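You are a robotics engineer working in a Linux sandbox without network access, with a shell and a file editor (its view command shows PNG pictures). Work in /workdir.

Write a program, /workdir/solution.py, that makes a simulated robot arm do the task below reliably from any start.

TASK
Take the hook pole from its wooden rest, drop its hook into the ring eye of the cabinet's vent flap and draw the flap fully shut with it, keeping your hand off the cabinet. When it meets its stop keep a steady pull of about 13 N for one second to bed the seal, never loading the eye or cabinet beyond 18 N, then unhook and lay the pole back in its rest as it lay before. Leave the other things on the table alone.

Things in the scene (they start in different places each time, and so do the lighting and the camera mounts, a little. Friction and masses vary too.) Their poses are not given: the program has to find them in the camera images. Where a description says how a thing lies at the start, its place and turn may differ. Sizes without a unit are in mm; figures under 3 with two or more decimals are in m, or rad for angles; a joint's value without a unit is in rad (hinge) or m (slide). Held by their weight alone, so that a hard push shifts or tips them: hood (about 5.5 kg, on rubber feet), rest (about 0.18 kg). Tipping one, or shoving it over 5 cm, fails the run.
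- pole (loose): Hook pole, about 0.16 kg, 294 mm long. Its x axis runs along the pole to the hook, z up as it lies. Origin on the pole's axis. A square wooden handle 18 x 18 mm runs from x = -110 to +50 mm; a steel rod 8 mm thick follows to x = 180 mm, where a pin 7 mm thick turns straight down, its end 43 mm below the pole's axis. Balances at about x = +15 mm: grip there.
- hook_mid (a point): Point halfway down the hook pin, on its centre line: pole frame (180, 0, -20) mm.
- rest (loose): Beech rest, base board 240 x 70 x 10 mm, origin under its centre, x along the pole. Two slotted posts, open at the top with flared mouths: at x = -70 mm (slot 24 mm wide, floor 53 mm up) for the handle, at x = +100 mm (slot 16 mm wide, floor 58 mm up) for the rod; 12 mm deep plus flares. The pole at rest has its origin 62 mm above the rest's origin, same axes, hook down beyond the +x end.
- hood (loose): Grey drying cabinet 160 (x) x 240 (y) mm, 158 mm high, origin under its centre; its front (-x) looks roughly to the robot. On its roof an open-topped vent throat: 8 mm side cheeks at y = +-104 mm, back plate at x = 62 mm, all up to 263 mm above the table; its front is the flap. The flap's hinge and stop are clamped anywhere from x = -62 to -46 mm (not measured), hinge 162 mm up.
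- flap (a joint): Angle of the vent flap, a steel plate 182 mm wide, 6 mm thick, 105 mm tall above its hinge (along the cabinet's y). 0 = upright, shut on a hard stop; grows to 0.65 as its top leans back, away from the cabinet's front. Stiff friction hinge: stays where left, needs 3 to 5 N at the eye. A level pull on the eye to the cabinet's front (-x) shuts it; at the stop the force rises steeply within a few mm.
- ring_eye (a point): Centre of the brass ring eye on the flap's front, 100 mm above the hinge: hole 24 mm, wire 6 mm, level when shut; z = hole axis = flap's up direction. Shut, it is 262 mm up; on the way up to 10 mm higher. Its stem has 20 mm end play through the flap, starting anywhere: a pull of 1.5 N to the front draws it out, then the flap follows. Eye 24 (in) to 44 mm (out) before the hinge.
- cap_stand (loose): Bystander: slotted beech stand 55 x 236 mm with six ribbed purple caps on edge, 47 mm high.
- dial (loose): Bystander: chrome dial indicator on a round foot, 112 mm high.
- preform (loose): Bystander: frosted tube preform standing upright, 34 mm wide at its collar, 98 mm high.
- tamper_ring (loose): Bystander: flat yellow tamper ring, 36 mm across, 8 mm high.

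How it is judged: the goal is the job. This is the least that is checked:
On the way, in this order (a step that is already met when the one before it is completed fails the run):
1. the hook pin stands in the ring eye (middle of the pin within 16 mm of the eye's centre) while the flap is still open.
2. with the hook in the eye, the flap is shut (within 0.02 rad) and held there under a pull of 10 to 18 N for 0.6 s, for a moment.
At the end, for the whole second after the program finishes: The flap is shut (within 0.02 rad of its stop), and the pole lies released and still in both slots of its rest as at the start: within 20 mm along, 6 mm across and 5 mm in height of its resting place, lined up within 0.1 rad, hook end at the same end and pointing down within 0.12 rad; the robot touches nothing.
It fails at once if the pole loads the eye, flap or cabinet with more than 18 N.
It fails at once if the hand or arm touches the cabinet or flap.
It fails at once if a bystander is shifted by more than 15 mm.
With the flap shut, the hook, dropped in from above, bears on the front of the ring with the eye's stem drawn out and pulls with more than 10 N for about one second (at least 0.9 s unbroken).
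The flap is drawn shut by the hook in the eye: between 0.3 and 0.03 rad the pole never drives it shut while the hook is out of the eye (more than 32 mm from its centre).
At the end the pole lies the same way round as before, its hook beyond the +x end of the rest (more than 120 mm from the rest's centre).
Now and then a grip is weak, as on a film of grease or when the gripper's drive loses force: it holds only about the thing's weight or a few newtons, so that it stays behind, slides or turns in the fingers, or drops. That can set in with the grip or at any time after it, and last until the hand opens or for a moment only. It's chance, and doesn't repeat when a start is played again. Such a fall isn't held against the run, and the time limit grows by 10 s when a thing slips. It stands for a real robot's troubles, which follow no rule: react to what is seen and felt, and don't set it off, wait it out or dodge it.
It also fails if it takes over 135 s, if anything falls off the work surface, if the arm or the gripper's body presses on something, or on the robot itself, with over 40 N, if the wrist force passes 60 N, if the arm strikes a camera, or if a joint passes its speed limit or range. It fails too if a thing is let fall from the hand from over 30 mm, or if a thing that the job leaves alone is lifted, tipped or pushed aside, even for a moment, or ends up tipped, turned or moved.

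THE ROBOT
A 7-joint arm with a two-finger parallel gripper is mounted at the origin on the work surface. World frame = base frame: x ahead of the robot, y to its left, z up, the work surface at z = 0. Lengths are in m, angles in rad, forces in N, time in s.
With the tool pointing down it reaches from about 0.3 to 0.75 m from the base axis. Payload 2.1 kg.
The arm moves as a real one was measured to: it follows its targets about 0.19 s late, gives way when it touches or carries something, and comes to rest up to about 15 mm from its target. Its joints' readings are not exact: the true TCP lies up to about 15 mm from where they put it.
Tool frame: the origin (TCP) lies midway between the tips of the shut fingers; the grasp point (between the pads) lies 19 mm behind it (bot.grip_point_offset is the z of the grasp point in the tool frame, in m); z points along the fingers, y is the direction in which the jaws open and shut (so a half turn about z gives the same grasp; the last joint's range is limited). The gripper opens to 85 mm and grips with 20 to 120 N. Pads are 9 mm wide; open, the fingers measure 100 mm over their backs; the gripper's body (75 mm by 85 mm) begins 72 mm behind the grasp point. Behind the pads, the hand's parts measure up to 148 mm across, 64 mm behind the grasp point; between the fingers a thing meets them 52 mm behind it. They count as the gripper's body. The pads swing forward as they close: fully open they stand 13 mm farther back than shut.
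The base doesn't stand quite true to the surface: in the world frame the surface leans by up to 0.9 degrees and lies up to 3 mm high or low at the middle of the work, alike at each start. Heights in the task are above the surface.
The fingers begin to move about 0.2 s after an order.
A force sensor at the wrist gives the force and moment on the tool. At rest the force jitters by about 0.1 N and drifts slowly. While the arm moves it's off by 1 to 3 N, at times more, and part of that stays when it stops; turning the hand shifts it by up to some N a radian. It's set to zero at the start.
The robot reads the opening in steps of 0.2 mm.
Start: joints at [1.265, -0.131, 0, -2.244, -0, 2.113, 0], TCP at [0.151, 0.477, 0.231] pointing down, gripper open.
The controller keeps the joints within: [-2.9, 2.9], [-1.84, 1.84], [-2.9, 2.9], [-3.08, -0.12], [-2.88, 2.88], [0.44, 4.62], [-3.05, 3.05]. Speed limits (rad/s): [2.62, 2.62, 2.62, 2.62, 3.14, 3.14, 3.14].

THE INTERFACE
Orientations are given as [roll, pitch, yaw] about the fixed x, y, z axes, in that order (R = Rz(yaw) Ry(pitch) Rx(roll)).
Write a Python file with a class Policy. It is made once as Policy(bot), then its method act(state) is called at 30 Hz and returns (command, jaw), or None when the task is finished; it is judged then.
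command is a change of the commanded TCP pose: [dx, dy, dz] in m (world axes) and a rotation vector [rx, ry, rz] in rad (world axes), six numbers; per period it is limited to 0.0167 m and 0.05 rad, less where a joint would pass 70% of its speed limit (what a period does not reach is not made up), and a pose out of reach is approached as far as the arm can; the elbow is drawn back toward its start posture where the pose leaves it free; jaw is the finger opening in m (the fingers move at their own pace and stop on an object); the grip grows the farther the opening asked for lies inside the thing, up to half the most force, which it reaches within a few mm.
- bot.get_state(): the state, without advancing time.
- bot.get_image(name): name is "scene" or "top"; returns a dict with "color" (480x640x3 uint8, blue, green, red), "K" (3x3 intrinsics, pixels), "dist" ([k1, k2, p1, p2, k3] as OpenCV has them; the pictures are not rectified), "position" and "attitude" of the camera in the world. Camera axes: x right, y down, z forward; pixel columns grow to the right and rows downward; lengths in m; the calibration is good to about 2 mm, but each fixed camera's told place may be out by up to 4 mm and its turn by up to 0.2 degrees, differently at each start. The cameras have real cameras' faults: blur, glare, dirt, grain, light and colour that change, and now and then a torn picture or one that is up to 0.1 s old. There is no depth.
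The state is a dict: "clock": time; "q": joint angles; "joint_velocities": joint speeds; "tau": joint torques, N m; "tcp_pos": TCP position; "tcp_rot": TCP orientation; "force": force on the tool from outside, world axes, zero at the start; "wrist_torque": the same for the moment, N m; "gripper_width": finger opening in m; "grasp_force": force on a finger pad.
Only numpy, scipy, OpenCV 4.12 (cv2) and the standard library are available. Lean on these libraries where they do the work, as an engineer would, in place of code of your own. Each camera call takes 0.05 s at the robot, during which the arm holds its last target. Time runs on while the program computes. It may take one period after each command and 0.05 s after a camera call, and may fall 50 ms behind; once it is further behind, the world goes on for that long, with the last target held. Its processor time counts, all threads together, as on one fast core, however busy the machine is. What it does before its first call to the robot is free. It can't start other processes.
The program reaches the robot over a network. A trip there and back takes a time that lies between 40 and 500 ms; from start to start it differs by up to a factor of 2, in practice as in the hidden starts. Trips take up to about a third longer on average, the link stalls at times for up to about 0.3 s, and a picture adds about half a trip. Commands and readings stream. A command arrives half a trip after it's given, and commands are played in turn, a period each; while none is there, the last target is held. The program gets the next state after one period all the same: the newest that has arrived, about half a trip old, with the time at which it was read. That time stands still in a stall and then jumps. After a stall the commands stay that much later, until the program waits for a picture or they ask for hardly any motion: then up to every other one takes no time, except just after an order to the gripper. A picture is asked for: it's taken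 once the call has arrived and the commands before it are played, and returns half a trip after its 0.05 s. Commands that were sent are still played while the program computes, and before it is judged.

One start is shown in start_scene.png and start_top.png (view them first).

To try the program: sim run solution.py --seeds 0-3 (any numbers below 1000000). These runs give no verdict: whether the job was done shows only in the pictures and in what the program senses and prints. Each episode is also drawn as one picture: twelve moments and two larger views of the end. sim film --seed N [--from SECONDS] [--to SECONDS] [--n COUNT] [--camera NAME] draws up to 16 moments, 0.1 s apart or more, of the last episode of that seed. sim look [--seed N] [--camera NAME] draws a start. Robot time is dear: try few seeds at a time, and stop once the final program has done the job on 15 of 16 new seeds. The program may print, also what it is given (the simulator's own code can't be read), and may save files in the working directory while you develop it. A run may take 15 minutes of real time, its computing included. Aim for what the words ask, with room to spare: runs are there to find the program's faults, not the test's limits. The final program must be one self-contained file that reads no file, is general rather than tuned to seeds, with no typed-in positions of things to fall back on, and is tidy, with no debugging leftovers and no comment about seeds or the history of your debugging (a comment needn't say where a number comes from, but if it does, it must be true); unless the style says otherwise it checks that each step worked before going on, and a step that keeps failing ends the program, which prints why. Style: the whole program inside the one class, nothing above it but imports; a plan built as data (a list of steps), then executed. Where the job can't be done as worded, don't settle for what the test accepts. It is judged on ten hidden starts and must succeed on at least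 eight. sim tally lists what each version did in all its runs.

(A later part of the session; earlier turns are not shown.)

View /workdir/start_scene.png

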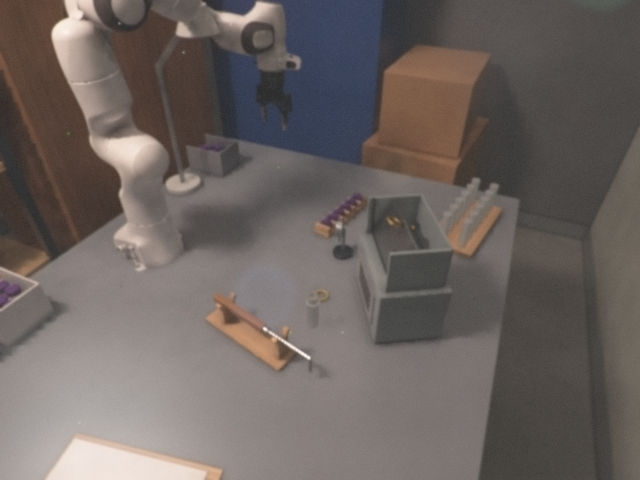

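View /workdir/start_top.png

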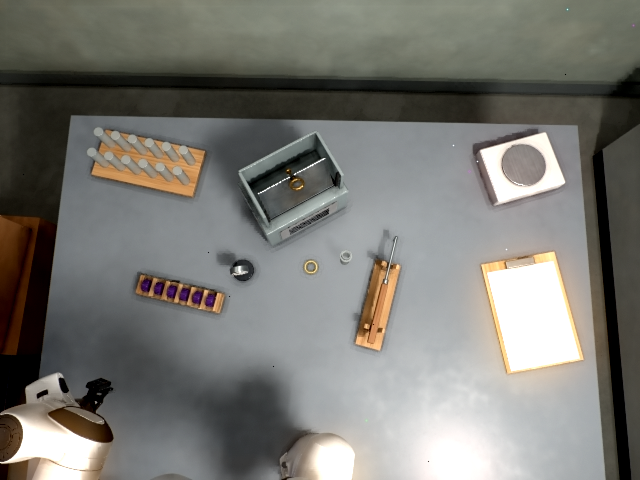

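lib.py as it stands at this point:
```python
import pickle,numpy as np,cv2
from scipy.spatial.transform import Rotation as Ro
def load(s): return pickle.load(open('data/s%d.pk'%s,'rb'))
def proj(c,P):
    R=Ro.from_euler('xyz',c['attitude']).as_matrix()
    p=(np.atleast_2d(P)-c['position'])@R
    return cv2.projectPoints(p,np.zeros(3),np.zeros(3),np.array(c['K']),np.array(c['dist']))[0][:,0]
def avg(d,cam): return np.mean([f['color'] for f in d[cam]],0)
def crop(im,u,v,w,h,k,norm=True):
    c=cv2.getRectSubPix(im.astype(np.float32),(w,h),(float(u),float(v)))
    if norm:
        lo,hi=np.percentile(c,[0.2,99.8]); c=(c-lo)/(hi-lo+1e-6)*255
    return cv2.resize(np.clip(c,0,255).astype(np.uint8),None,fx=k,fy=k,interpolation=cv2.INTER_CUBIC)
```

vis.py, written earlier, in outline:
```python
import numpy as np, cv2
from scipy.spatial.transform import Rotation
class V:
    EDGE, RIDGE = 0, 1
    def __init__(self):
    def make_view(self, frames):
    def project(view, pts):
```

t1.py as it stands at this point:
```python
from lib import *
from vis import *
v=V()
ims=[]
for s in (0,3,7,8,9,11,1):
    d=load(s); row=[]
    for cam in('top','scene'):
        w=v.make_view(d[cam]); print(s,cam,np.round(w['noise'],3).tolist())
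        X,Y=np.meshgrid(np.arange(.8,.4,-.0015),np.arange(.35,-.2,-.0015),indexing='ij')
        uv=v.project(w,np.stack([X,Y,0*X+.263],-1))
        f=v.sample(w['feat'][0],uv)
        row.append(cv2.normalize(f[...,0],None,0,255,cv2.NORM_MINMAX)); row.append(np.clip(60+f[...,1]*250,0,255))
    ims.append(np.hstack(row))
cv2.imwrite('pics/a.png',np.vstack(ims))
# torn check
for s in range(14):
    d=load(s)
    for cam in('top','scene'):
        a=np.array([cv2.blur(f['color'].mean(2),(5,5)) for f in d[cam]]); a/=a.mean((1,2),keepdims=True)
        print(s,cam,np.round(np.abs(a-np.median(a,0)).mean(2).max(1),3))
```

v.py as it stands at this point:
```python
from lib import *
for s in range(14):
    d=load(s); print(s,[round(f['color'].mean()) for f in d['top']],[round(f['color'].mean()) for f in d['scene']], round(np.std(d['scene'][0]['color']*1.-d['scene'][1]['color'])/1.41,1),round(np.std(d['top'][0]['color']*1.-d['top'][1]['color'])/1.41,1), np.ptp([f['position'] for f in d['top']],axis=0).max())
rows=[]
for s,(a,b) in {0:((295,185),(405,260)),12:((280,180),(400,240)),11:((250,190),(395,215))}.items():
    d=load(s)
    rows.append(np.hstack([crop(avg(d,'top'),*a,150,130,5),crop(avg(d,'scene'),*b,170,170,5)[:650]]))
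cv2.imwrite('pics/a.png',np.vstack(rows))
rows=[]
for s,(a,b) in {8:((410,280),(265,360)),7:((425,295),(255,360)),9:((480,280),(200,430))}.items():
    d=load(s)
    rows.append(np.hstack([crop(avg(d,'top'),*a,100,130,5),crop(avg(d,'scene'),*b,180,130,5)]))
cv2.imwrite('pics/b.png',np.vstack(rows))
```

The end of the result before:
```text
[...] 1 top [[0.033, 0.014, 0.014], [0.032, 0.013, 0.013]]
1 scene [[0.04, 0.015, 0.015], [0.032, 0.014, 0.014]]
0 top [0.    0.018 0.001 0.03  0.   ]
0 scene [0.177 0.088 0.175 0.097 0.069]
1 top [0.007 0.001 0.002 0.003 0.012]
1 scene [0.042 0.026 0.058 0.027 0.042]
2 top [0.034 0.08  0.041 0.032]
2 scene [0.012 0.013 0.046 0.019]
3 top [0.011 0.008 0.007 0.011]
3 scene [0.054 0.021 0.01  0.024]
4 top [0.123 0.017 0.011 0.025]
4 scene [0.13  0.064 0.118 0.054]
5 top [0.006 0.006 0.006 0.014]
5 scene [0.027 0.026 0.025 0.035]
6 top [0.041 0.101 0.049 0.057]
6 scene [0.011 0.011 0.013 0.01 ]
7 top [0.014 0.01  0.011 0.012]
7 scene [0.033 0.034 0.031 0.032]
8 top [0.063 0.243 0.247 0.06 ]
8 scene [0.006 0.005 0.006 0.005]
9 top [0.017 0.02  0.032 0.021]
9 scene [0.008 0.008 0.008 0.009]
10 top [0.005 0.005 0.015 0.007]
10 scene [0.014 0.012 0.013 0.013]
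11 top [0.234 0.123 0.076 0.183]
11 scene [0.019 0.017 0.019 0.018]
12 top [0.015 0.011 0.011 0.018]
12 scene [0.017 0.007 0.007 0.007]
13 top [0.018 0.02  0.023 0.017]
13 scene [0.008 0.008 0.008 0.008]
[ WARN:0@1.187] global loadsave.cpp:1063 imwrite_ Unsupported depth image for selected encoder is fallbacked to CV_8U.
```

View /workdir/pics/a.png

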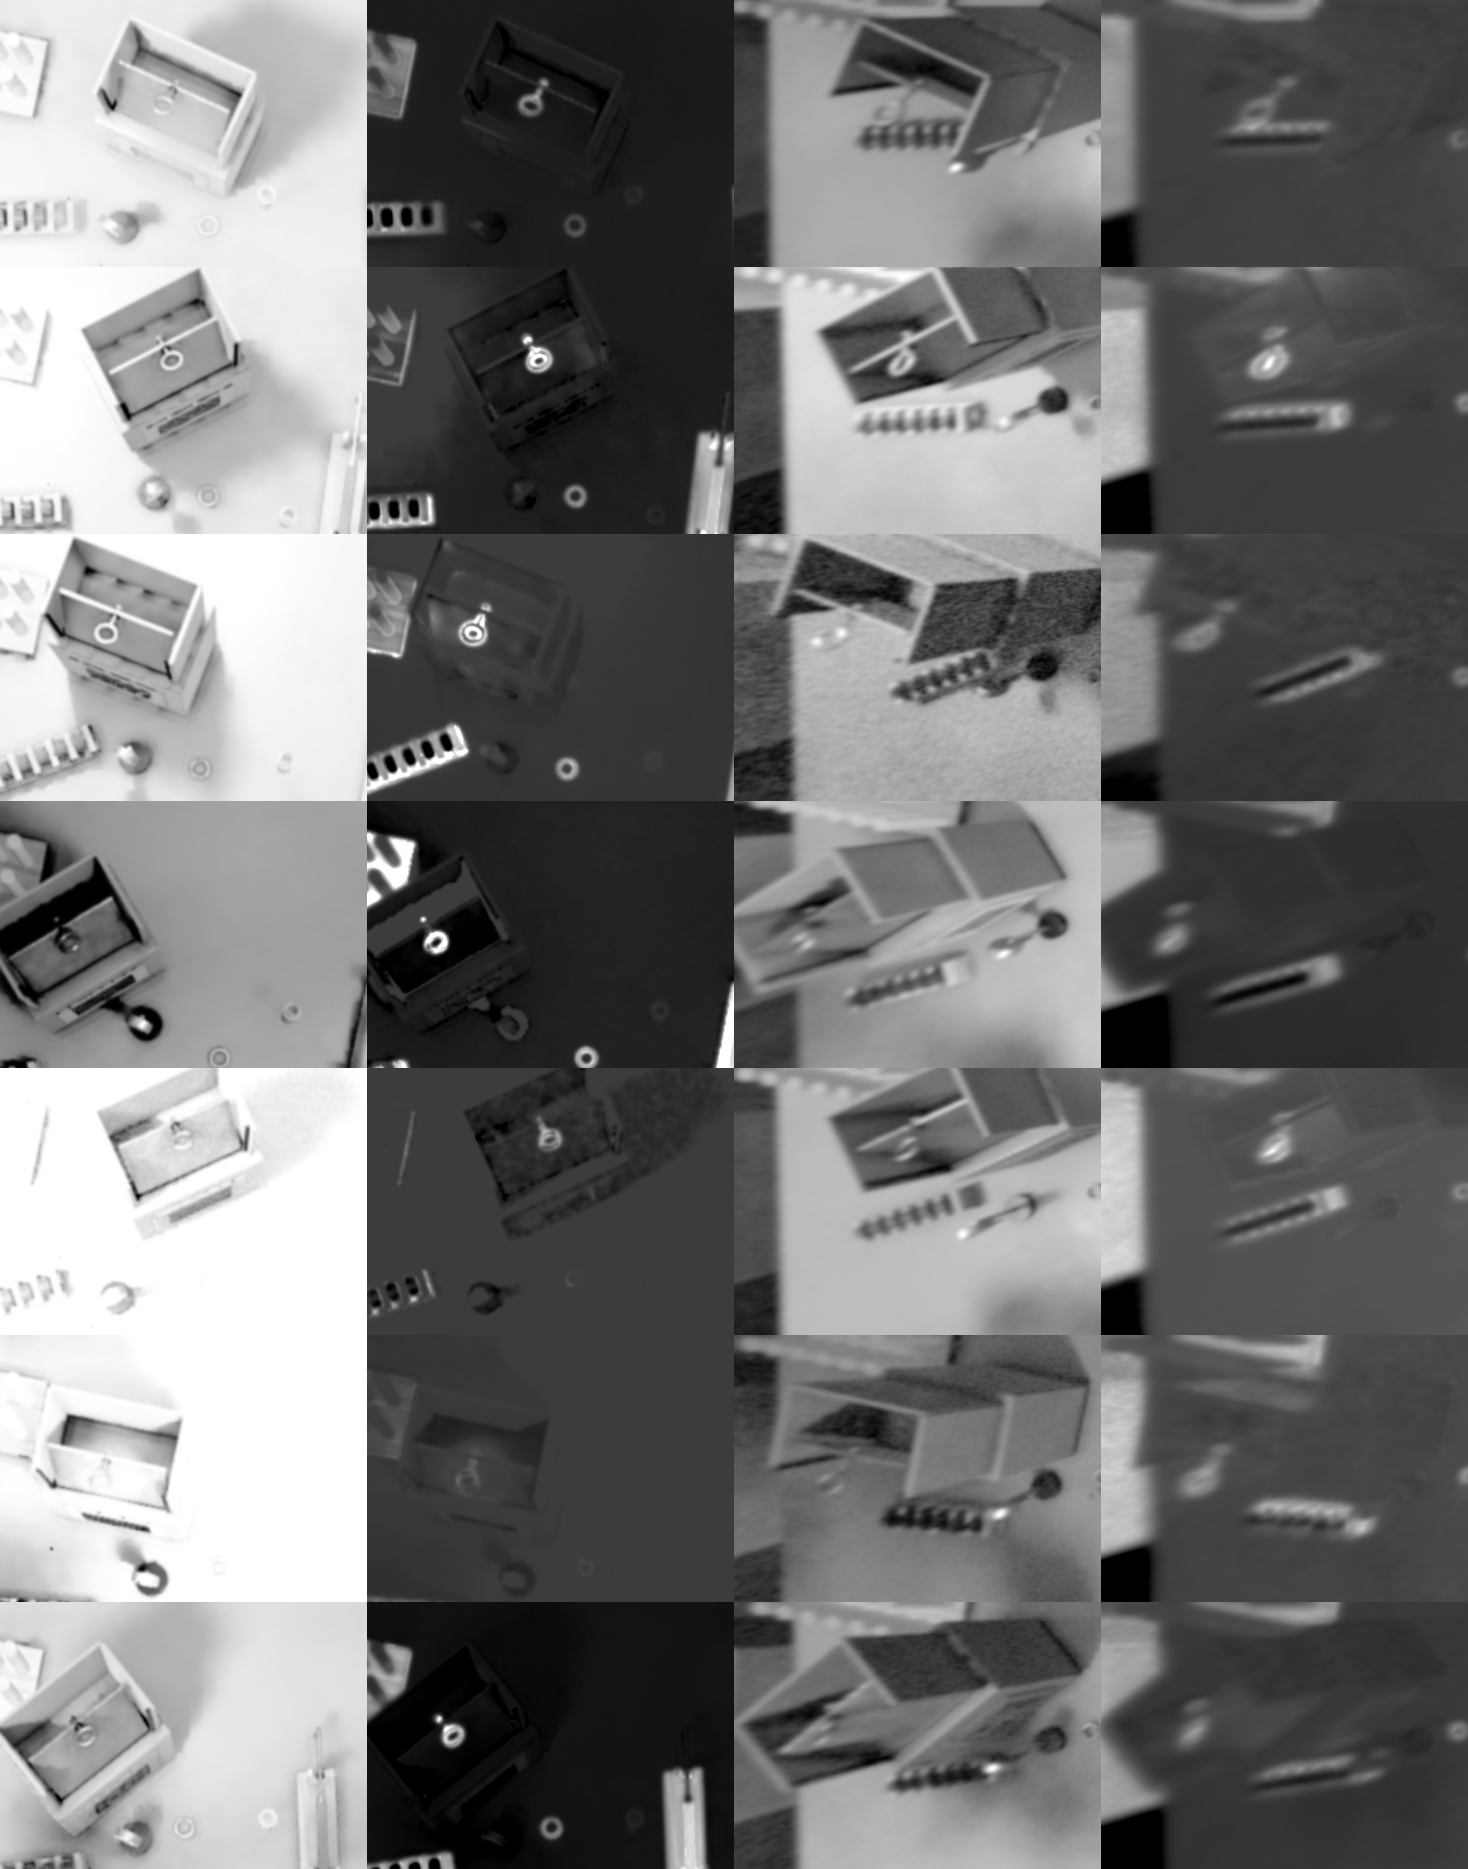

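```bash
cd /workdir; cat > vis.py <<'E'
import numpy as np, cv2
from scipy.spatial.transform import Rotation
from scipy import ndimage
class V:
    def __init__(self):
        cv2.setNumThreads(1)
        self.rng=np.random.default_rng(0)
    # ------------------------------------------------------------ pictures
    def make_view(self, frames):
        stack = np.array([f["color"] for f in frames], np.float32)
        if len(frames) > 2:
            img = (stack.sum(0) - stack.max(0) - stack.min(0) + 0.5*(stack.max(0)+stack.min(0)))/ (len(frames)-1)
        img = stack.mean(0)
        mix = np.array([[.2, .5, .3], [-1, .3, .7], [0, -1, 1]], np.float32)
        feat = cv2.transform(img, mix)
        feat /= cv2.blur(cv2.blur(feat[..., 0], (25, 25)), (25, 25))[..., None] + 15
        levels = [cv2.GaussianBlur(feat, (0, 0), s) for s in (0.6, 1.6)]
        noise = [np.median(np.abs(l[100:440:3, 152:500:3] - l[100:440:3, 150:498:3]), axis=(0, 1)) + np.float32([.025,.015,.015]) for l in levels]
        f = frames[0]
        return dict(img=img, feat=[l/n for l,n in zip(levels,noise)], K=np.array(f["K"]), dist=f["dist"], pos=np.array(f["position"]),
                    R=Rotation.from_euler("xyz", f["attitude"]).as_matrix())
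    @staticmethod
    def project(view, pts):
        p = (pts - view["pos"]) @ view["R"]
        xy = p[..., :2] / p[..., 2:]
        r2 = xy[..., :1] ** 2 + xy[..., 1:] ** 2
        k = view["dist"]
        return xy * (1 + r2 * (k[0] + r2 * (k[1] + r2 * k[4]))) * view["K"].diagonal()[:2] + view["K"][:2, 2]
    @staticmethod
    def sample(img, uv):
        m = np.ascontiguousarray(uv.reshape(uv.shape[0], -1, 2), np.float32)
        return cv2.remap(img, m, None, cv2.INTER_LINEAR, borderMode=cv2.BORDER_REPLICATE).reshape(uv.shape[:-1] + img.shape[2:])
    def search(self, views, layers, yaws, channels, count):
        cell, half = 0.004, 50
        xs, ys = np.arange(0.05, 0.95, cell), np.arange(-0.65, 0.65, cell)
        X, Y = np.meshgrid(xs, ys, indexing="ij")
        fields = []
        for z, _ in layers:
            field = 0
            for view in views:
                plan = self.sample(view["feat"][0], self.project(view, np.stack([X, Y, 0 * X + z], -1)))
                gx, gy = (cv2.Sobel(plan, -1, a, b, scale=0.25)[..., channels] for a, b in ((0, 1), (1, 0)))
                t = cv2.GaussianBlur(np.dstack([(gx * gx - gy * gy).sum(-1), (2 * gx * gy).sum(-1), (gx * gx + gy * gy).sum(-1)]), (0, 0), 1.0)
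                field = field + t[..., :2] / (t[..., 2:] + 4)
            fields.append(field)
        scores = np.zeros((len(yaws),) + X.shape, np.float32)
        for score, yaw in zip(scores, yaws):
            turn = Rotation.from_euler("z", yaw).as_matrix()[:2, :2]
            for field, (_, lines) in zip(fields, layers):
                kernel = np.zeros((2, 2 * half + 1, 2 * half + 1), np.float32)
                for line in np.reshape(lines, (-1, 2, 2)) @ turn.T / 1000 / cell + half:
                    angle = 2 * np.arctan2(*(line[1] - line[0])[::-1])
                    for k, value in zip(kernel, (-np.cos(angle), -np.sin(angle))):
                        cv2.line(k, *np.rint(line[:, ::-1]).astype(int).tolist(), float(value))
                score += sum(cv2.filter2D(field[..., c], -1, kernel[c], borderType=cv2.BORDER_CONSTANT) for c in (0, 1))
        reach=np.hypot(X,Y)
        best = scores.max(0)*((reach>0.25)&(reach<0.85))
        found = []
        for _ in range(count):
            i, j = np.unravel_index(best.argmax(), best.shape)
            found.append((xs[i], ys[j], yaws[scores[:, i, j].argmax()], best[i,j]))
            best[max(i - 5, 0):i + 6, max(j - 5, 0):j + 6] = 0
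        return found
E
cat > t1.py <<'E'
from lib import *
from vis import *
import time
v=V()
def rect(x0,x1,y0,y1): return [(x0,y0,x1,y0),(x0,y1,x1,y1),(x0,y0,x0,y1),(x1,y0,x1,y1)]
res={}
for s in range(14):
    d=load(s); t=time.process_time(); W=[v.make_view(d[c]) for c in('top','scene')]; t1=time.process_time()
    h=v.search(W,[(.263,[(-62,104,62,104),(-62,-104,62,-104),(62,-104,62,104)]),(.158,rect(-80,80,-120,120)[:3])],np.arange(-1,1.01,.07),[0],3)
    t2=time.process_time()
    r=v.search(W,[(.008,rect(-120,120,-35,35)),(.064,[(-110,0,180,0)])],np.arange(-1,1.01,.07),[1,2],3)
    print(s,round(t1-t,2),round(t2-t1,2),np.round(h,2).tolist(),'\n      ',np.round(r,2).tolist())
    res[s]=(h,r)
pickle.dump(res,open('coarse.pk','wb'))
E
python3 t1.py
```

```text
0 0.1 0.49 [[0.68, 0.09, -0.44, 259.31], [0.65, 0.1, -0.3, 181.91], [0.63, 0.11, -0.3, 164.05]] 
       [[0.46, -0.29, 0.05, 317.87], [0.44, -0.29, 0.05, 230.56], [0.49, -0.29, 0.05, 215.14]]
1 0.08 0.63 [[0.63, 0.23, 0.68, 246.24], [0.6, 0.21, 0.61, 155.76], [0.62, 0.25, 0.68, 151.33]] 
       [[0.5, -0.17, 0.05, 287.07], [0.48, -0.16, -0.02, 220.4], [0.53, -0.16, -0.02, 201.15]]
2 0.06 0.49 [[0.62, 0.11, -0.09, 317.19], [0.64, 0.11, -0.09, 220.03], [0.59, 0.11, 0.05, 204.6]] 
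       [[0.47, -0.21, -0.02, 310.8], [0.49, -0.21, -0.09, 229.32], [0.45, -0.21, -0.02, 220.26]]
3 0.07 0.54 [[0.71, 0.12, 0.47, 268.03], [0.68, 0.11, 0.33, 202.86], [0.73, 0.13, 0.33, 174.96]] 
       [[0.49, -0.21, -0.09, 321.29], [0.52, -0.21, -0.09, 236.13], [0.47, -0.21, -0.09, 230.54]]
4 0.05 0.47 [[0.71, 0.01, -0.44, 282.69], [0.69, 0.02, -0.23, 189.49], [0.74, 0.01, -0.37, 178.25]] 
       [[0.45, -0.3, 0.12, 325.4], [0.47, -0.3, 0.12, 230.75], [0.42, -0.31, 0.12, 228.25]]
5 0.06 0.54 [[0.7, 0.05, -0.02, 332.14], [0.73, 0.04, -0.02, 230.66], [0.66, 0.04, -0.02, 209.95]] 
       [[0.37, -0.36, -0.02, 306.65], [0.38, -0.44, 0.19, 230.14], [0.35, -0.36, 0.05, 229.21]]
6 0.05 0.49 [[0.67, 0.13, 0.05, 328.91], [0.69, 0.14, -0.02, 224.79], [0.65, 0.13, 0.05, 194.79]] 
       [[0.48, -0.14, -0.3, 303.44], [0.46, -0.14, -0.23, 227.72], [0.51, -0.15, -0.3, 211.85]]
7 0.06 0.52 [[0.7, 0.17, -0.3, 222.25], [0.73, 0.17, -0.3, 156.01], [0.64, 0.18, -0.09, 139.7]] 
       [[0.43, -0.27, -0.16, 312.06], [0.46, -0.28, -0.16, 227.02], [0.41, -0.27, -0.16, 221.71]]
8 0.05 0.51 [[0.62, 0.26, 0.54, 269.08], [0.59, 0.25, 0.47, 218.24], [0.64, 0.28, 0.47, 177.56]] 
       [[0.47, -0.26, -0.23, 304.76], [0.44, -0.26, -0.23, 230.23], [0.49, -0.27, -0.23, 217.55]]
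9 0.06 0.73 [[0.72, 0.09, 0.4, 263.31], [0.71, 0.11, 0.4, 192.07], [0.69, 0.07, 0.4, 184.5]] 
       [[0.44, -0.42, -0.09, 222.27], [0.39, -0.42, -0.09, 190.44], [0.42, -0.42, -0.02, 185.21]]
10 0.05 0.48 [[0.73, 0.08, 0.26, 289.36], [0.75, 0.09, 0.26, 241.64], [0.7, 0.08, 0.05, 192.5]] 
       [[0.43, -0.36, 0.05, 305.45], [0.41, -0.43, 0.12, 261.15], [0.43, -0.43, 0.12, 256.77]]
11 0.06 0.45 [[0.65, 0.19, -0.23, 154.28], [0.61, 0.19, -0.16, 112.95], [0.67, 0.18, -0.16, 94.33]] 
       [[0.43, -0.31, -0.09, 148.88], [0.39, -0.31, -0.02, 121.98], [0.45, -0.31, -0.16, 106.7]]
12 0.05 0.47 [[0.71, 0.1, 0.19, 307.95], [0.69, 0.1, 0.05, 195.53], [0.73, 0.11, 0.26, 194.36]] 
       [[0.41, -0.31, -0.3, 293.85], [0.39, -0.31, -0.23, 222.57], [0.43, -0.31, -0.3, 210.39]]
13 0.05 0.47 [[0.75, 0.05, -0.09, 326.43], [0.77, 0.05, -0.09, 244.66], [0.73, 0.05, 0.05, 221.1]] 
       [[0.4, -0.33, -0.16, 308.56], [0.38, -0.33, -0.16, 225.21], [0.43, -0.34, -0.16, 213.74]]
```

```bash
cd /workdir; cat >> vis.py <<'E'
    # ------------------------------------------------------------ models
    @staticmethod
    def box_lines(x0, x1, y0, y1, z0, z1):
        corners = np.array([(x, y, z) for x in (x0, x1) for y in (y0, y1) for z in (z0, z1)], float)
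        return [(corners[i], corners[i | bit]) for i in range(8) for bit in (1, 2, 4) if not i & bit]
    @staticmethod
    def model(parts, solids=()):
        rows = []
        for lines, piece, radius, gain, weight in parts:
            for a, b in np.array(lines, float):
                n = max(1, round(np.linalg.norm(b - a) / piece))
                rows += [((a + (b - a) * i / n, a + (b - a) * (i + 1) / n), radius, gain, weight) for i in range(n)]
        ends, radius, gain, weight = (np.array(c, float) for c in zip(*rows))
        return dict(ends=ends / 1000, radius=radius / 1000, gain=gain, weight=weight, solids=np.reshape(solids, (-1, 3, 2)) / 1000)
    def build_models(self):
        grey, wood, steel, brass = (1, .3, .3), (.1, 1, 1), (1, .3, .3), (.15,1,0)
        B=self.box_lines
        throat = [(-66, 66, -108, -100, 158, 263), (-66, 66, 100, 108, 158, 263), (58, 66, -108, 108, 158, 263)]
        body = (-80, 80, -120, 120, 6, 158)
        rim = [((-66, s * y, 263), (x, s * y, 263)) for s in (-1, 1) for x, y in ((66, 108), (58, 100))]
        rim += [((x, -y, 263), (x, y, 263)) for x, y in ((66, 108), (58, 100))]
        posts = [((x, s * 108, 158), (x, s * 108, 263)) for s in (-1, 1) for x in (-66, 66)]
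        self.hood_model = self.model([(rim, 40, 0, grey, 1), (posts + B(*body), 50, 0, grey, .6)], throat + [body])
        handle = (-110, 50, -9, 9, -9, 9)
        hl=B(*handle)
        long=[l for l in hl if l[0][0]!=l[1][0]]; ends=[l for l in hl if l[0][0]==l[1][0]]
        pole = [(long, 27, 0, (.4,1,1), .7), (ends,30,0,(.4,1,1),1), ([((62, 0, 0), (180, 0, 0))], 24, 4, steel, 1.5), ([((180, 0, -5), (180, 0, -43))], 19, 3.5, steel, 2.5)]
        self.pole_model = self.model(pole, [handle])
        lifted = [(np.array(l) + (0, 0, 62), *r) for l, *r in pole]
        board = (-120, 120, -35, 35, 0, 10)
        self.rest_model = self.model(lifted + [([l for l in B(*board) if l[0][2]==l[1][2]], 30, 0, wood, 1)], [(-110,50,-9,9,53,71), board,(-76,-64,-20,20,10,65),(94,106,-16,16,10,70)])
        self.flap_model = self.model([([((x, -91, 105), (x, 91, 105)) for x in (-3, 3)], 30, 0, grey, 1),
                                      ([((-3, y, 0), (-3, y, 105)) for y in (-91, 91)]+[((-3,-91,0),(-3,91,0))], 35, 0, grey, .5)])
        circle = [(15 * np.cos(t), 15 * np.sin(t), 0) for t in np.linspace(0.4, 2 * np.pi-0.4, 11)]
        self.ring_model = self.model([(list(zip(circle, circle[1:])), 50, 3, brass, 1.5)])
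    @staticmethod
    def place(poses, pts):
        R = Rotation.from_euler("xyz", poses[:, 3:6]).as_matrix()
        return (pts.reshape(-1, 3) @ R.transpose(0, 2, 1) + poses[:, None, :3]).reshape((len(poses),) + pts.shape)
    @staticmethod
    def hidden(view, pts, pose, solids):
        R = Rotation.from_euler("xyz", pose[3:6]).as_matrix()
        p, eye = (pts - pose[:3]) @ R, (view["pos"] - pose[:3]) @ R
        t = (solids + (3e-4, -3e-4) - p[:, None, :, None]) / (eye - p)[:, None, :, None]
        near, far = t.min(-1).max(-1), t.max(-1).min(-1)
        return ((near < far) & (far > 0)).any(-1)
    def evidence(self, view, model, poses, shift, level, blockers=()):
        centre = poses.mean(0)
        mids = self.place(centre[None], model["ends"].mean(1))[0]
        seen = np.ones(len(mids), bool)
        for pose, solids in ((centre, model["solids"]), *blockers):
            seen &= ~self.hidden(view, mids, pose, solids)
        if not seen.any(): return np.zeros(len(poses))
        uv = (self.project(view, self.place(poses, model["ends"][seen])) + shift[..., None, None, :]).astype(np.float32)
        along = uv[:, :, 1] - uv[:, :, 0]
        length = np.linalg.norm(along, axis=-1, keepdims=True) + 1e-3
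        radius = model["radius"][seen] * view["K"][0, 0] / np.linalg.norm(centre[:3] - view["pos"])
        side = (along[..., ::-1] * (1, -1) / length * (radius * 1.0 + (1.0, 2.0)[level])[:, None]).astype(np.float32)
        pts = uv[None, :, :, 0] + np.float32([.125, .375, .625, .875])[:, None, None, None] * along
        def response(feat):
            left, mid, right = (self.sample(feat[level], (pts + k * side).reshape(-1, *pts.shape[2:])).reshape(4, *along.shape[:2], 3).mean(0) for k in (-1, 0, 1))
            a, b = mid - left, mid - right
            ridge = np.where(a * b > 0, 2*a * b , 0)
            return (np.where(radius[:, None] > 0, ridge, (left - right) ** 2) * model["gain"][seen]).sum(-1)
        energy = response(view["feat"])
        if "change" in view:
            energy = np.minimum(energy, response(view["change"]))
        return np.log1p(energy) @ (model["weight"][seen] * np.minimum(length.mean(0)[:, 0] / 5, 1))
    def maximise(self, score, start, spread, prior, rounds=14, count=120, coarse=5):
        start, spread, prior = (np.array(a, float) for a in (start, spread, prior))
        mean, root = np.zeros(len(start)), np.eye(len(start))
        for i in range(rounds):
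            z = mean + self.rng.standard_normal((count, len(start))) @ root.T
            z[0] = mean
            s = score(start + z * spread, int(i < coarse)) - (((z * spread) / prior) ** 2).sum(1)
            elite = z[np.argsort(s)[-count // 6:]]
            d = elite - (0.5*mean+0.5*elite.mean(0))
            root = np.linalg.cholesky(0.7 * d.T @ d / len(d) + 0.3 * root @ root.T)
            mean = elite.mean(0)
        best = start + mean * spread
        return best, score(best[None], 0)[0]
    def fit_body(self, views, model, start, rounds=18):
        def poses(p): return np.c_[p[:, :3], np.zeros((len(p), 2)), p[:, 3]]
        def score(p, level):
            return sum(self.evidence(v, model, poses(p), p[:, 4 + 2 * i:6 + 2 * i], level) for i, v in enumerate(views))
        p, s = self.maximise(score, [start[0], start[1], 0, start[2], 0, 0, 0, 0], [.004, .004, .002, .04, 1, 1, 1, 1], [1, 1, .003, 1, 1.2, 1.2, 1.2, 1.2], rounds=rounds)
        return poses(p[None])[0], p[4:].reshape(2, 2), s
    def flap_poses(self, hood, p):
        hinge, angle, out = p.T[:3]
        zero = 0 * hinge
        R = Rotation.from_euler("z", hood[5]).as_matrix()
        base = np.c_[hinge, zero, zero + .162]
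        eye = base + np.c_[.1 * np.sin(angle) - out * np.cos(angle), zero, .1 * np.cos(angle) + out * np.sin(angle)]
        return [np.c_[hood[:3] + q @ R.T, zero, angle, zero + hood[5]] for q in (base, eye)]
    def fit_flap(self, views, hood, shifts):
        walls = [(hood, self.hood_model["solids"])]
        def score(p, level):
            flap, ring = self.flap_poses(hood, p)
            return sum(self.evidence(v, self.flap_model, flap, s, level, walls) + self.evidence(v, self.ring_model, ring, s, level) for v, s in zip(views, shifts))
        grid = np.stack(np.meshgrid(np.linspace(-.062, -.046, 5), np.linspace(0, .7, 24), np.linspace(.024, .044, 6)), -1).reshape(-1, 3)
        start = grid[score(grid, 1).argmax()]
        p,s=self.maximise(score, start, [.004, .03, .004], [.02, 1, .03], rounds=8, coarse=2)
        ring=self.flap_poses(hood,p[None])[1]
        out=[]
        for v,sh in zip(views,shifts):
            out.append(self.maximise(lambda q,level:self.evidence(v,self.ring_model,np.repeat(ring,len(q),0),q,level),sh,[1,1],[1.5,1.5],rounds=6,count=60,coarse=0))
        return p,s,np.array([o[0] for o in out]),[o[1] for o in out]
E
cat >> lib.py <<'E'
def overlay(v,view,items,centre,w=150,h=150,k=4):
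    c=np.round(v.project(view,np.array(centre)))
    im=crop(view['img'],c[0]-.5,c[1]-.5,w,h,k)
    for model,pose,shift,col in items:
        pose=np.array(pose)
        P=v.place(pose[None],model['ends'])[0]
        hid=v.hidden(view,P.mean(1),pose,model['solids'])
        uv=(v.project(view,P)+shift-(c-[w/2,h/2])+.5)*k-.5
        for (a,b),hh in zip(uv,hid):
            if not hh: cv2.line(im,tuple(np.int32((a*.8+b*.2)*16)),tuple(np.int32((b*.8+a*.2)*16)),col,1,cv2.LINE_AA,4)
    return im
def sheet(ims,n,f):
    ims=ims+[0*ims[0]]*(-len(ims)%n)
    cv2.imwrite(f,np.vstack([np.hstack(ims[i:i+n]) for i in range(0,len(ims),n)]))
E
cat > t2.py <<'E'
from lib import *
from vis import *
import time
np.set_printoptions(suppress=True,precision=4,linewidth=200)
v=V(); v.build_models()
res=pickle.load(open('coarse.pk','rb'))
A=[];B=[]
for s in range(14):
    d=load(s); W=[v.make_view(d[c]) for c in('top','scene')]; t=time.process_time()
    h,r=res[s]
    hp,hs,sc=v.fit_body(W,v.hood_model,h[0]); t1=time.process_time()
    f,fs,rs,rsc=v.fit_flap(W,hp,hs); t2=time.process_time()
    print(s,'hood',hp[[0,1,2,5]],hs.ravel().round(1),round(sc),'flap',f,round(fs),(rs-hs).ravel().round(1),np.round(rsc),round(t1-t,2),round(t2-t1,2))
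    fp,rp=v.flap_poses(hp,f[None])
    A+=[overlay(v,w,[(v.hood_model,hp,sh,(0,0,255)),(v.flap_model,fp[0],sh,(0,255,0)),(v.ring_model,rp[0],s2,(255,0,0))],hp[:3]+[0,0,.2],130,130) for w,sh,s2 in zip(W,hs,rs)]
    o=[v.fit_body(W,v.rest_model,c) for c in r]
    rp,rs,sc=max(o,key=lambda a:a[2])
    print('   rest',rp[[0,1,2,5]],rs.ravel().round(1),[round(a[2]) for a in o])
    B+=[overlay(v,w,[(v.rest_model,rp,sh,(0,255,0))],rp[:3]+[.03,0,.04],160,130,3) for w,sh in zip(W,rs)]
sheet(A[:12],4,'pics/a.png');sheet(A[12:],4,'pics/a2.png');sheet(B[12:],4,'pics/b.png')
E
python3 t2.py
```

View /workdir/pics/a2.png

View /workdir/pics/b.png

```text
0 hood [ 0.6733  0.0897 -0.0005 -0.4242] [ 0.3 -1.1 -0.9 -0. ] 285 flap [-0.0495  0.5026  0.0443] 190 [ 0.3 -0.3 -0.4 -0.3] [52. 25.] 0.17 0.1
   rest [ 0.4541 -0.2897 -0.0001  0.0689] [-0.1 -1.7 -0.9 -0.1] [443, 444, 443]
1 hood [ 0.6304  0.2422 -0.0054  0.6709] [-1.   0.6  0.4  1.5] 276 flap [-0.0575  0.5416  0.0354] 184 [-0.   0.1  0.6  0.4] [58. 16.] 0.14 0.09
   rest [ 0.4966 -0.1614 -0.0038  0.0508] [-0.9  0.8  0.3  1.7] [433, 433, 433]
2 hood [ 0.6129  0.1112 -0.0011 -0.0514] [ 0.5 -2.  -1.   0.2] 305 flap [-0.0575  0.4708  0.042 ] 238 [-0.2  0.4  0.4 -0.8] [68. 28.] 0.09 0.06
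   rest [ 0.4622 -0.2031  0.0007 -0.0485] [ 1.  -1.9 -0.3  0.5] [472, 465, 473]
3 hood [ 0.6971  0.1122 -0.0029  0.4784] [0.4 0.5 0.1 0.5] 257 flap [-0.0595  0.5432  0.0399] 251 [-0.2 -0.3 -1.  -1.2] [61. 29.] 0.1 0.06
   rest [ 0.4902 -0.2041  0.0002 -0.1214] [ 0.3 -0.1  0.1 -0.2] [463, 460, 462]
4 hood [ 0.7134  0.0138 -0.0003 -0.4411] [-0.  -0.2 -0.9  0.1] 274 flap [-0.0537  0.5681  0.0353] 198 [-0.3  0.   0.1  0.1] [55. 39.] 0.1 0.06
   rest [ 0.444  -0.2998 -0.0027  0.0974] [-1.1 -0.7 -0.6  0.6] [450, 450, 444]
5 hood [ 0.6995  0.0427 -0.0031  0.0176] [ 0.8 -0.5  0.2 -0.4] 253 flap [-0.0611  0.4533  0.0313] 157 [-2.8  1.  -0.2 -1.8] [59. 24.] 0.13 0.09
   rest [ 0.3683 -0.3568 -0.002  -0.0038] [-0.4  0.2  0.   0.9] [441, 172, 440]
6 hood [ 0.671   0.1337 -0.0019  0.0551] [-0.2  0.3  0.4  0.2] 264 flap [-0.0479  0.5251  0.0385] 185 [ 0.   0.1  0.3 -1.3] [50. 19.] 0.09 0.06
   rest [ 0.4769 -0.138  -0.0006 -0.2754] [0.7 0.6 0.8 0.3] [434, 435, 434]
7 hood [ 0.7035  0.1692 -0.0023 -0.3607] [-0.4  0.1 -0.5 -0.1] 260 flap [-0.0492  0.3326  0.0446] 195 [ 0.3 -0.4  1.8 -1.2] [63. 16.] 0.1 0.06
   rest [ 0.4315 -0.2694 -0.0012 -0.1757] [ 0.4 -0.8 -0.3  0. ] [430, 429, 430]
8 hood [ 0.6192  0.2641 -0.0022  0.5379] [-0.1  0.3  1.4  0.2] 271 flap [-0.053   0.5     0.0335] 221 [-0.1  0.  -0.9 -1. ] [60. 15.] 0.1 0.06
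   rest [ 0.4598 -0.2591 -0.0032 -0.1846] [0.2 1.2 0.6 0.8] [504, 503, 500]
9 hood [ 0.7194  0.0916 -0.0006  0.4285] [ 0.4 -1.8 -0.8  0.1] 236 flap [-0.052   0.5655  0.0441] 199 [-0.1 -0.  -0.1 -0. ] [40. 19.] 0.1 0.07
   rest [ 0.4358 -0.4181 -0.0011 -0.0804] [ 0.8 -1.7 -0.7  0.1] [324, 225, 312]
10 hood [ 0.7259  0.082  -0.0002  0.2349] [ 0.8  0.6  0.8 -1. ] 228 flap [-0.0545  0.5202  0.0263] 179 [-2.2  1.4 -0.6 -1.7] [57. 22.] 0.09 0.06
   rest [ 0.4227 -0.3598 -0.0007  0.0715] [0.7 0.8 0.8 0. ] [443, 217, 211]
11 hood [ 0.6461  0.1919 -0.0014 -0.2146] [-0.2 -1.3 -1.4  0.2] 150 flap [-0.0598  0.5268  0.0352] 60 [-0.4  0.   0.3 -0.3] [ 8. 14.] 0.1 0.06
   rest [ 0.4319 -0.3113 -0.002  -0.1326] [-0.1 -0.1 -0.8  0.1] [199, 172, 199]
12 hood [ 0.7077  0.1054 -0.003   0.1882] [ 0.6  0.1  0.4 -0.2] 226 flap [-0.0586  0.5324  0.0335] 157 [-0.4 -0.1 -0.9  0.7] [57. 15.] 0.1 0.07
   rest [ 0.4081 -0.3103 -0.0014 -0.2989] [-1.4  1.1  0.4  0.8] [454, 444, 454]
13 hood [ 0.7434  0.0542 -0.0013 -0.0785] [ 0.3 -2.7 -1.1  1.4] 294 flap [-0.0616  0.5     0.0439] 195 [-0.   0.3  0.2  0.3] [55. 29.] 0.1 0.07
   rest [ 0.4008 -0.3298 -0.0004 -0.1692] [-1.1 -1.6 -1.5  0.1] [475, 475, 475]
```

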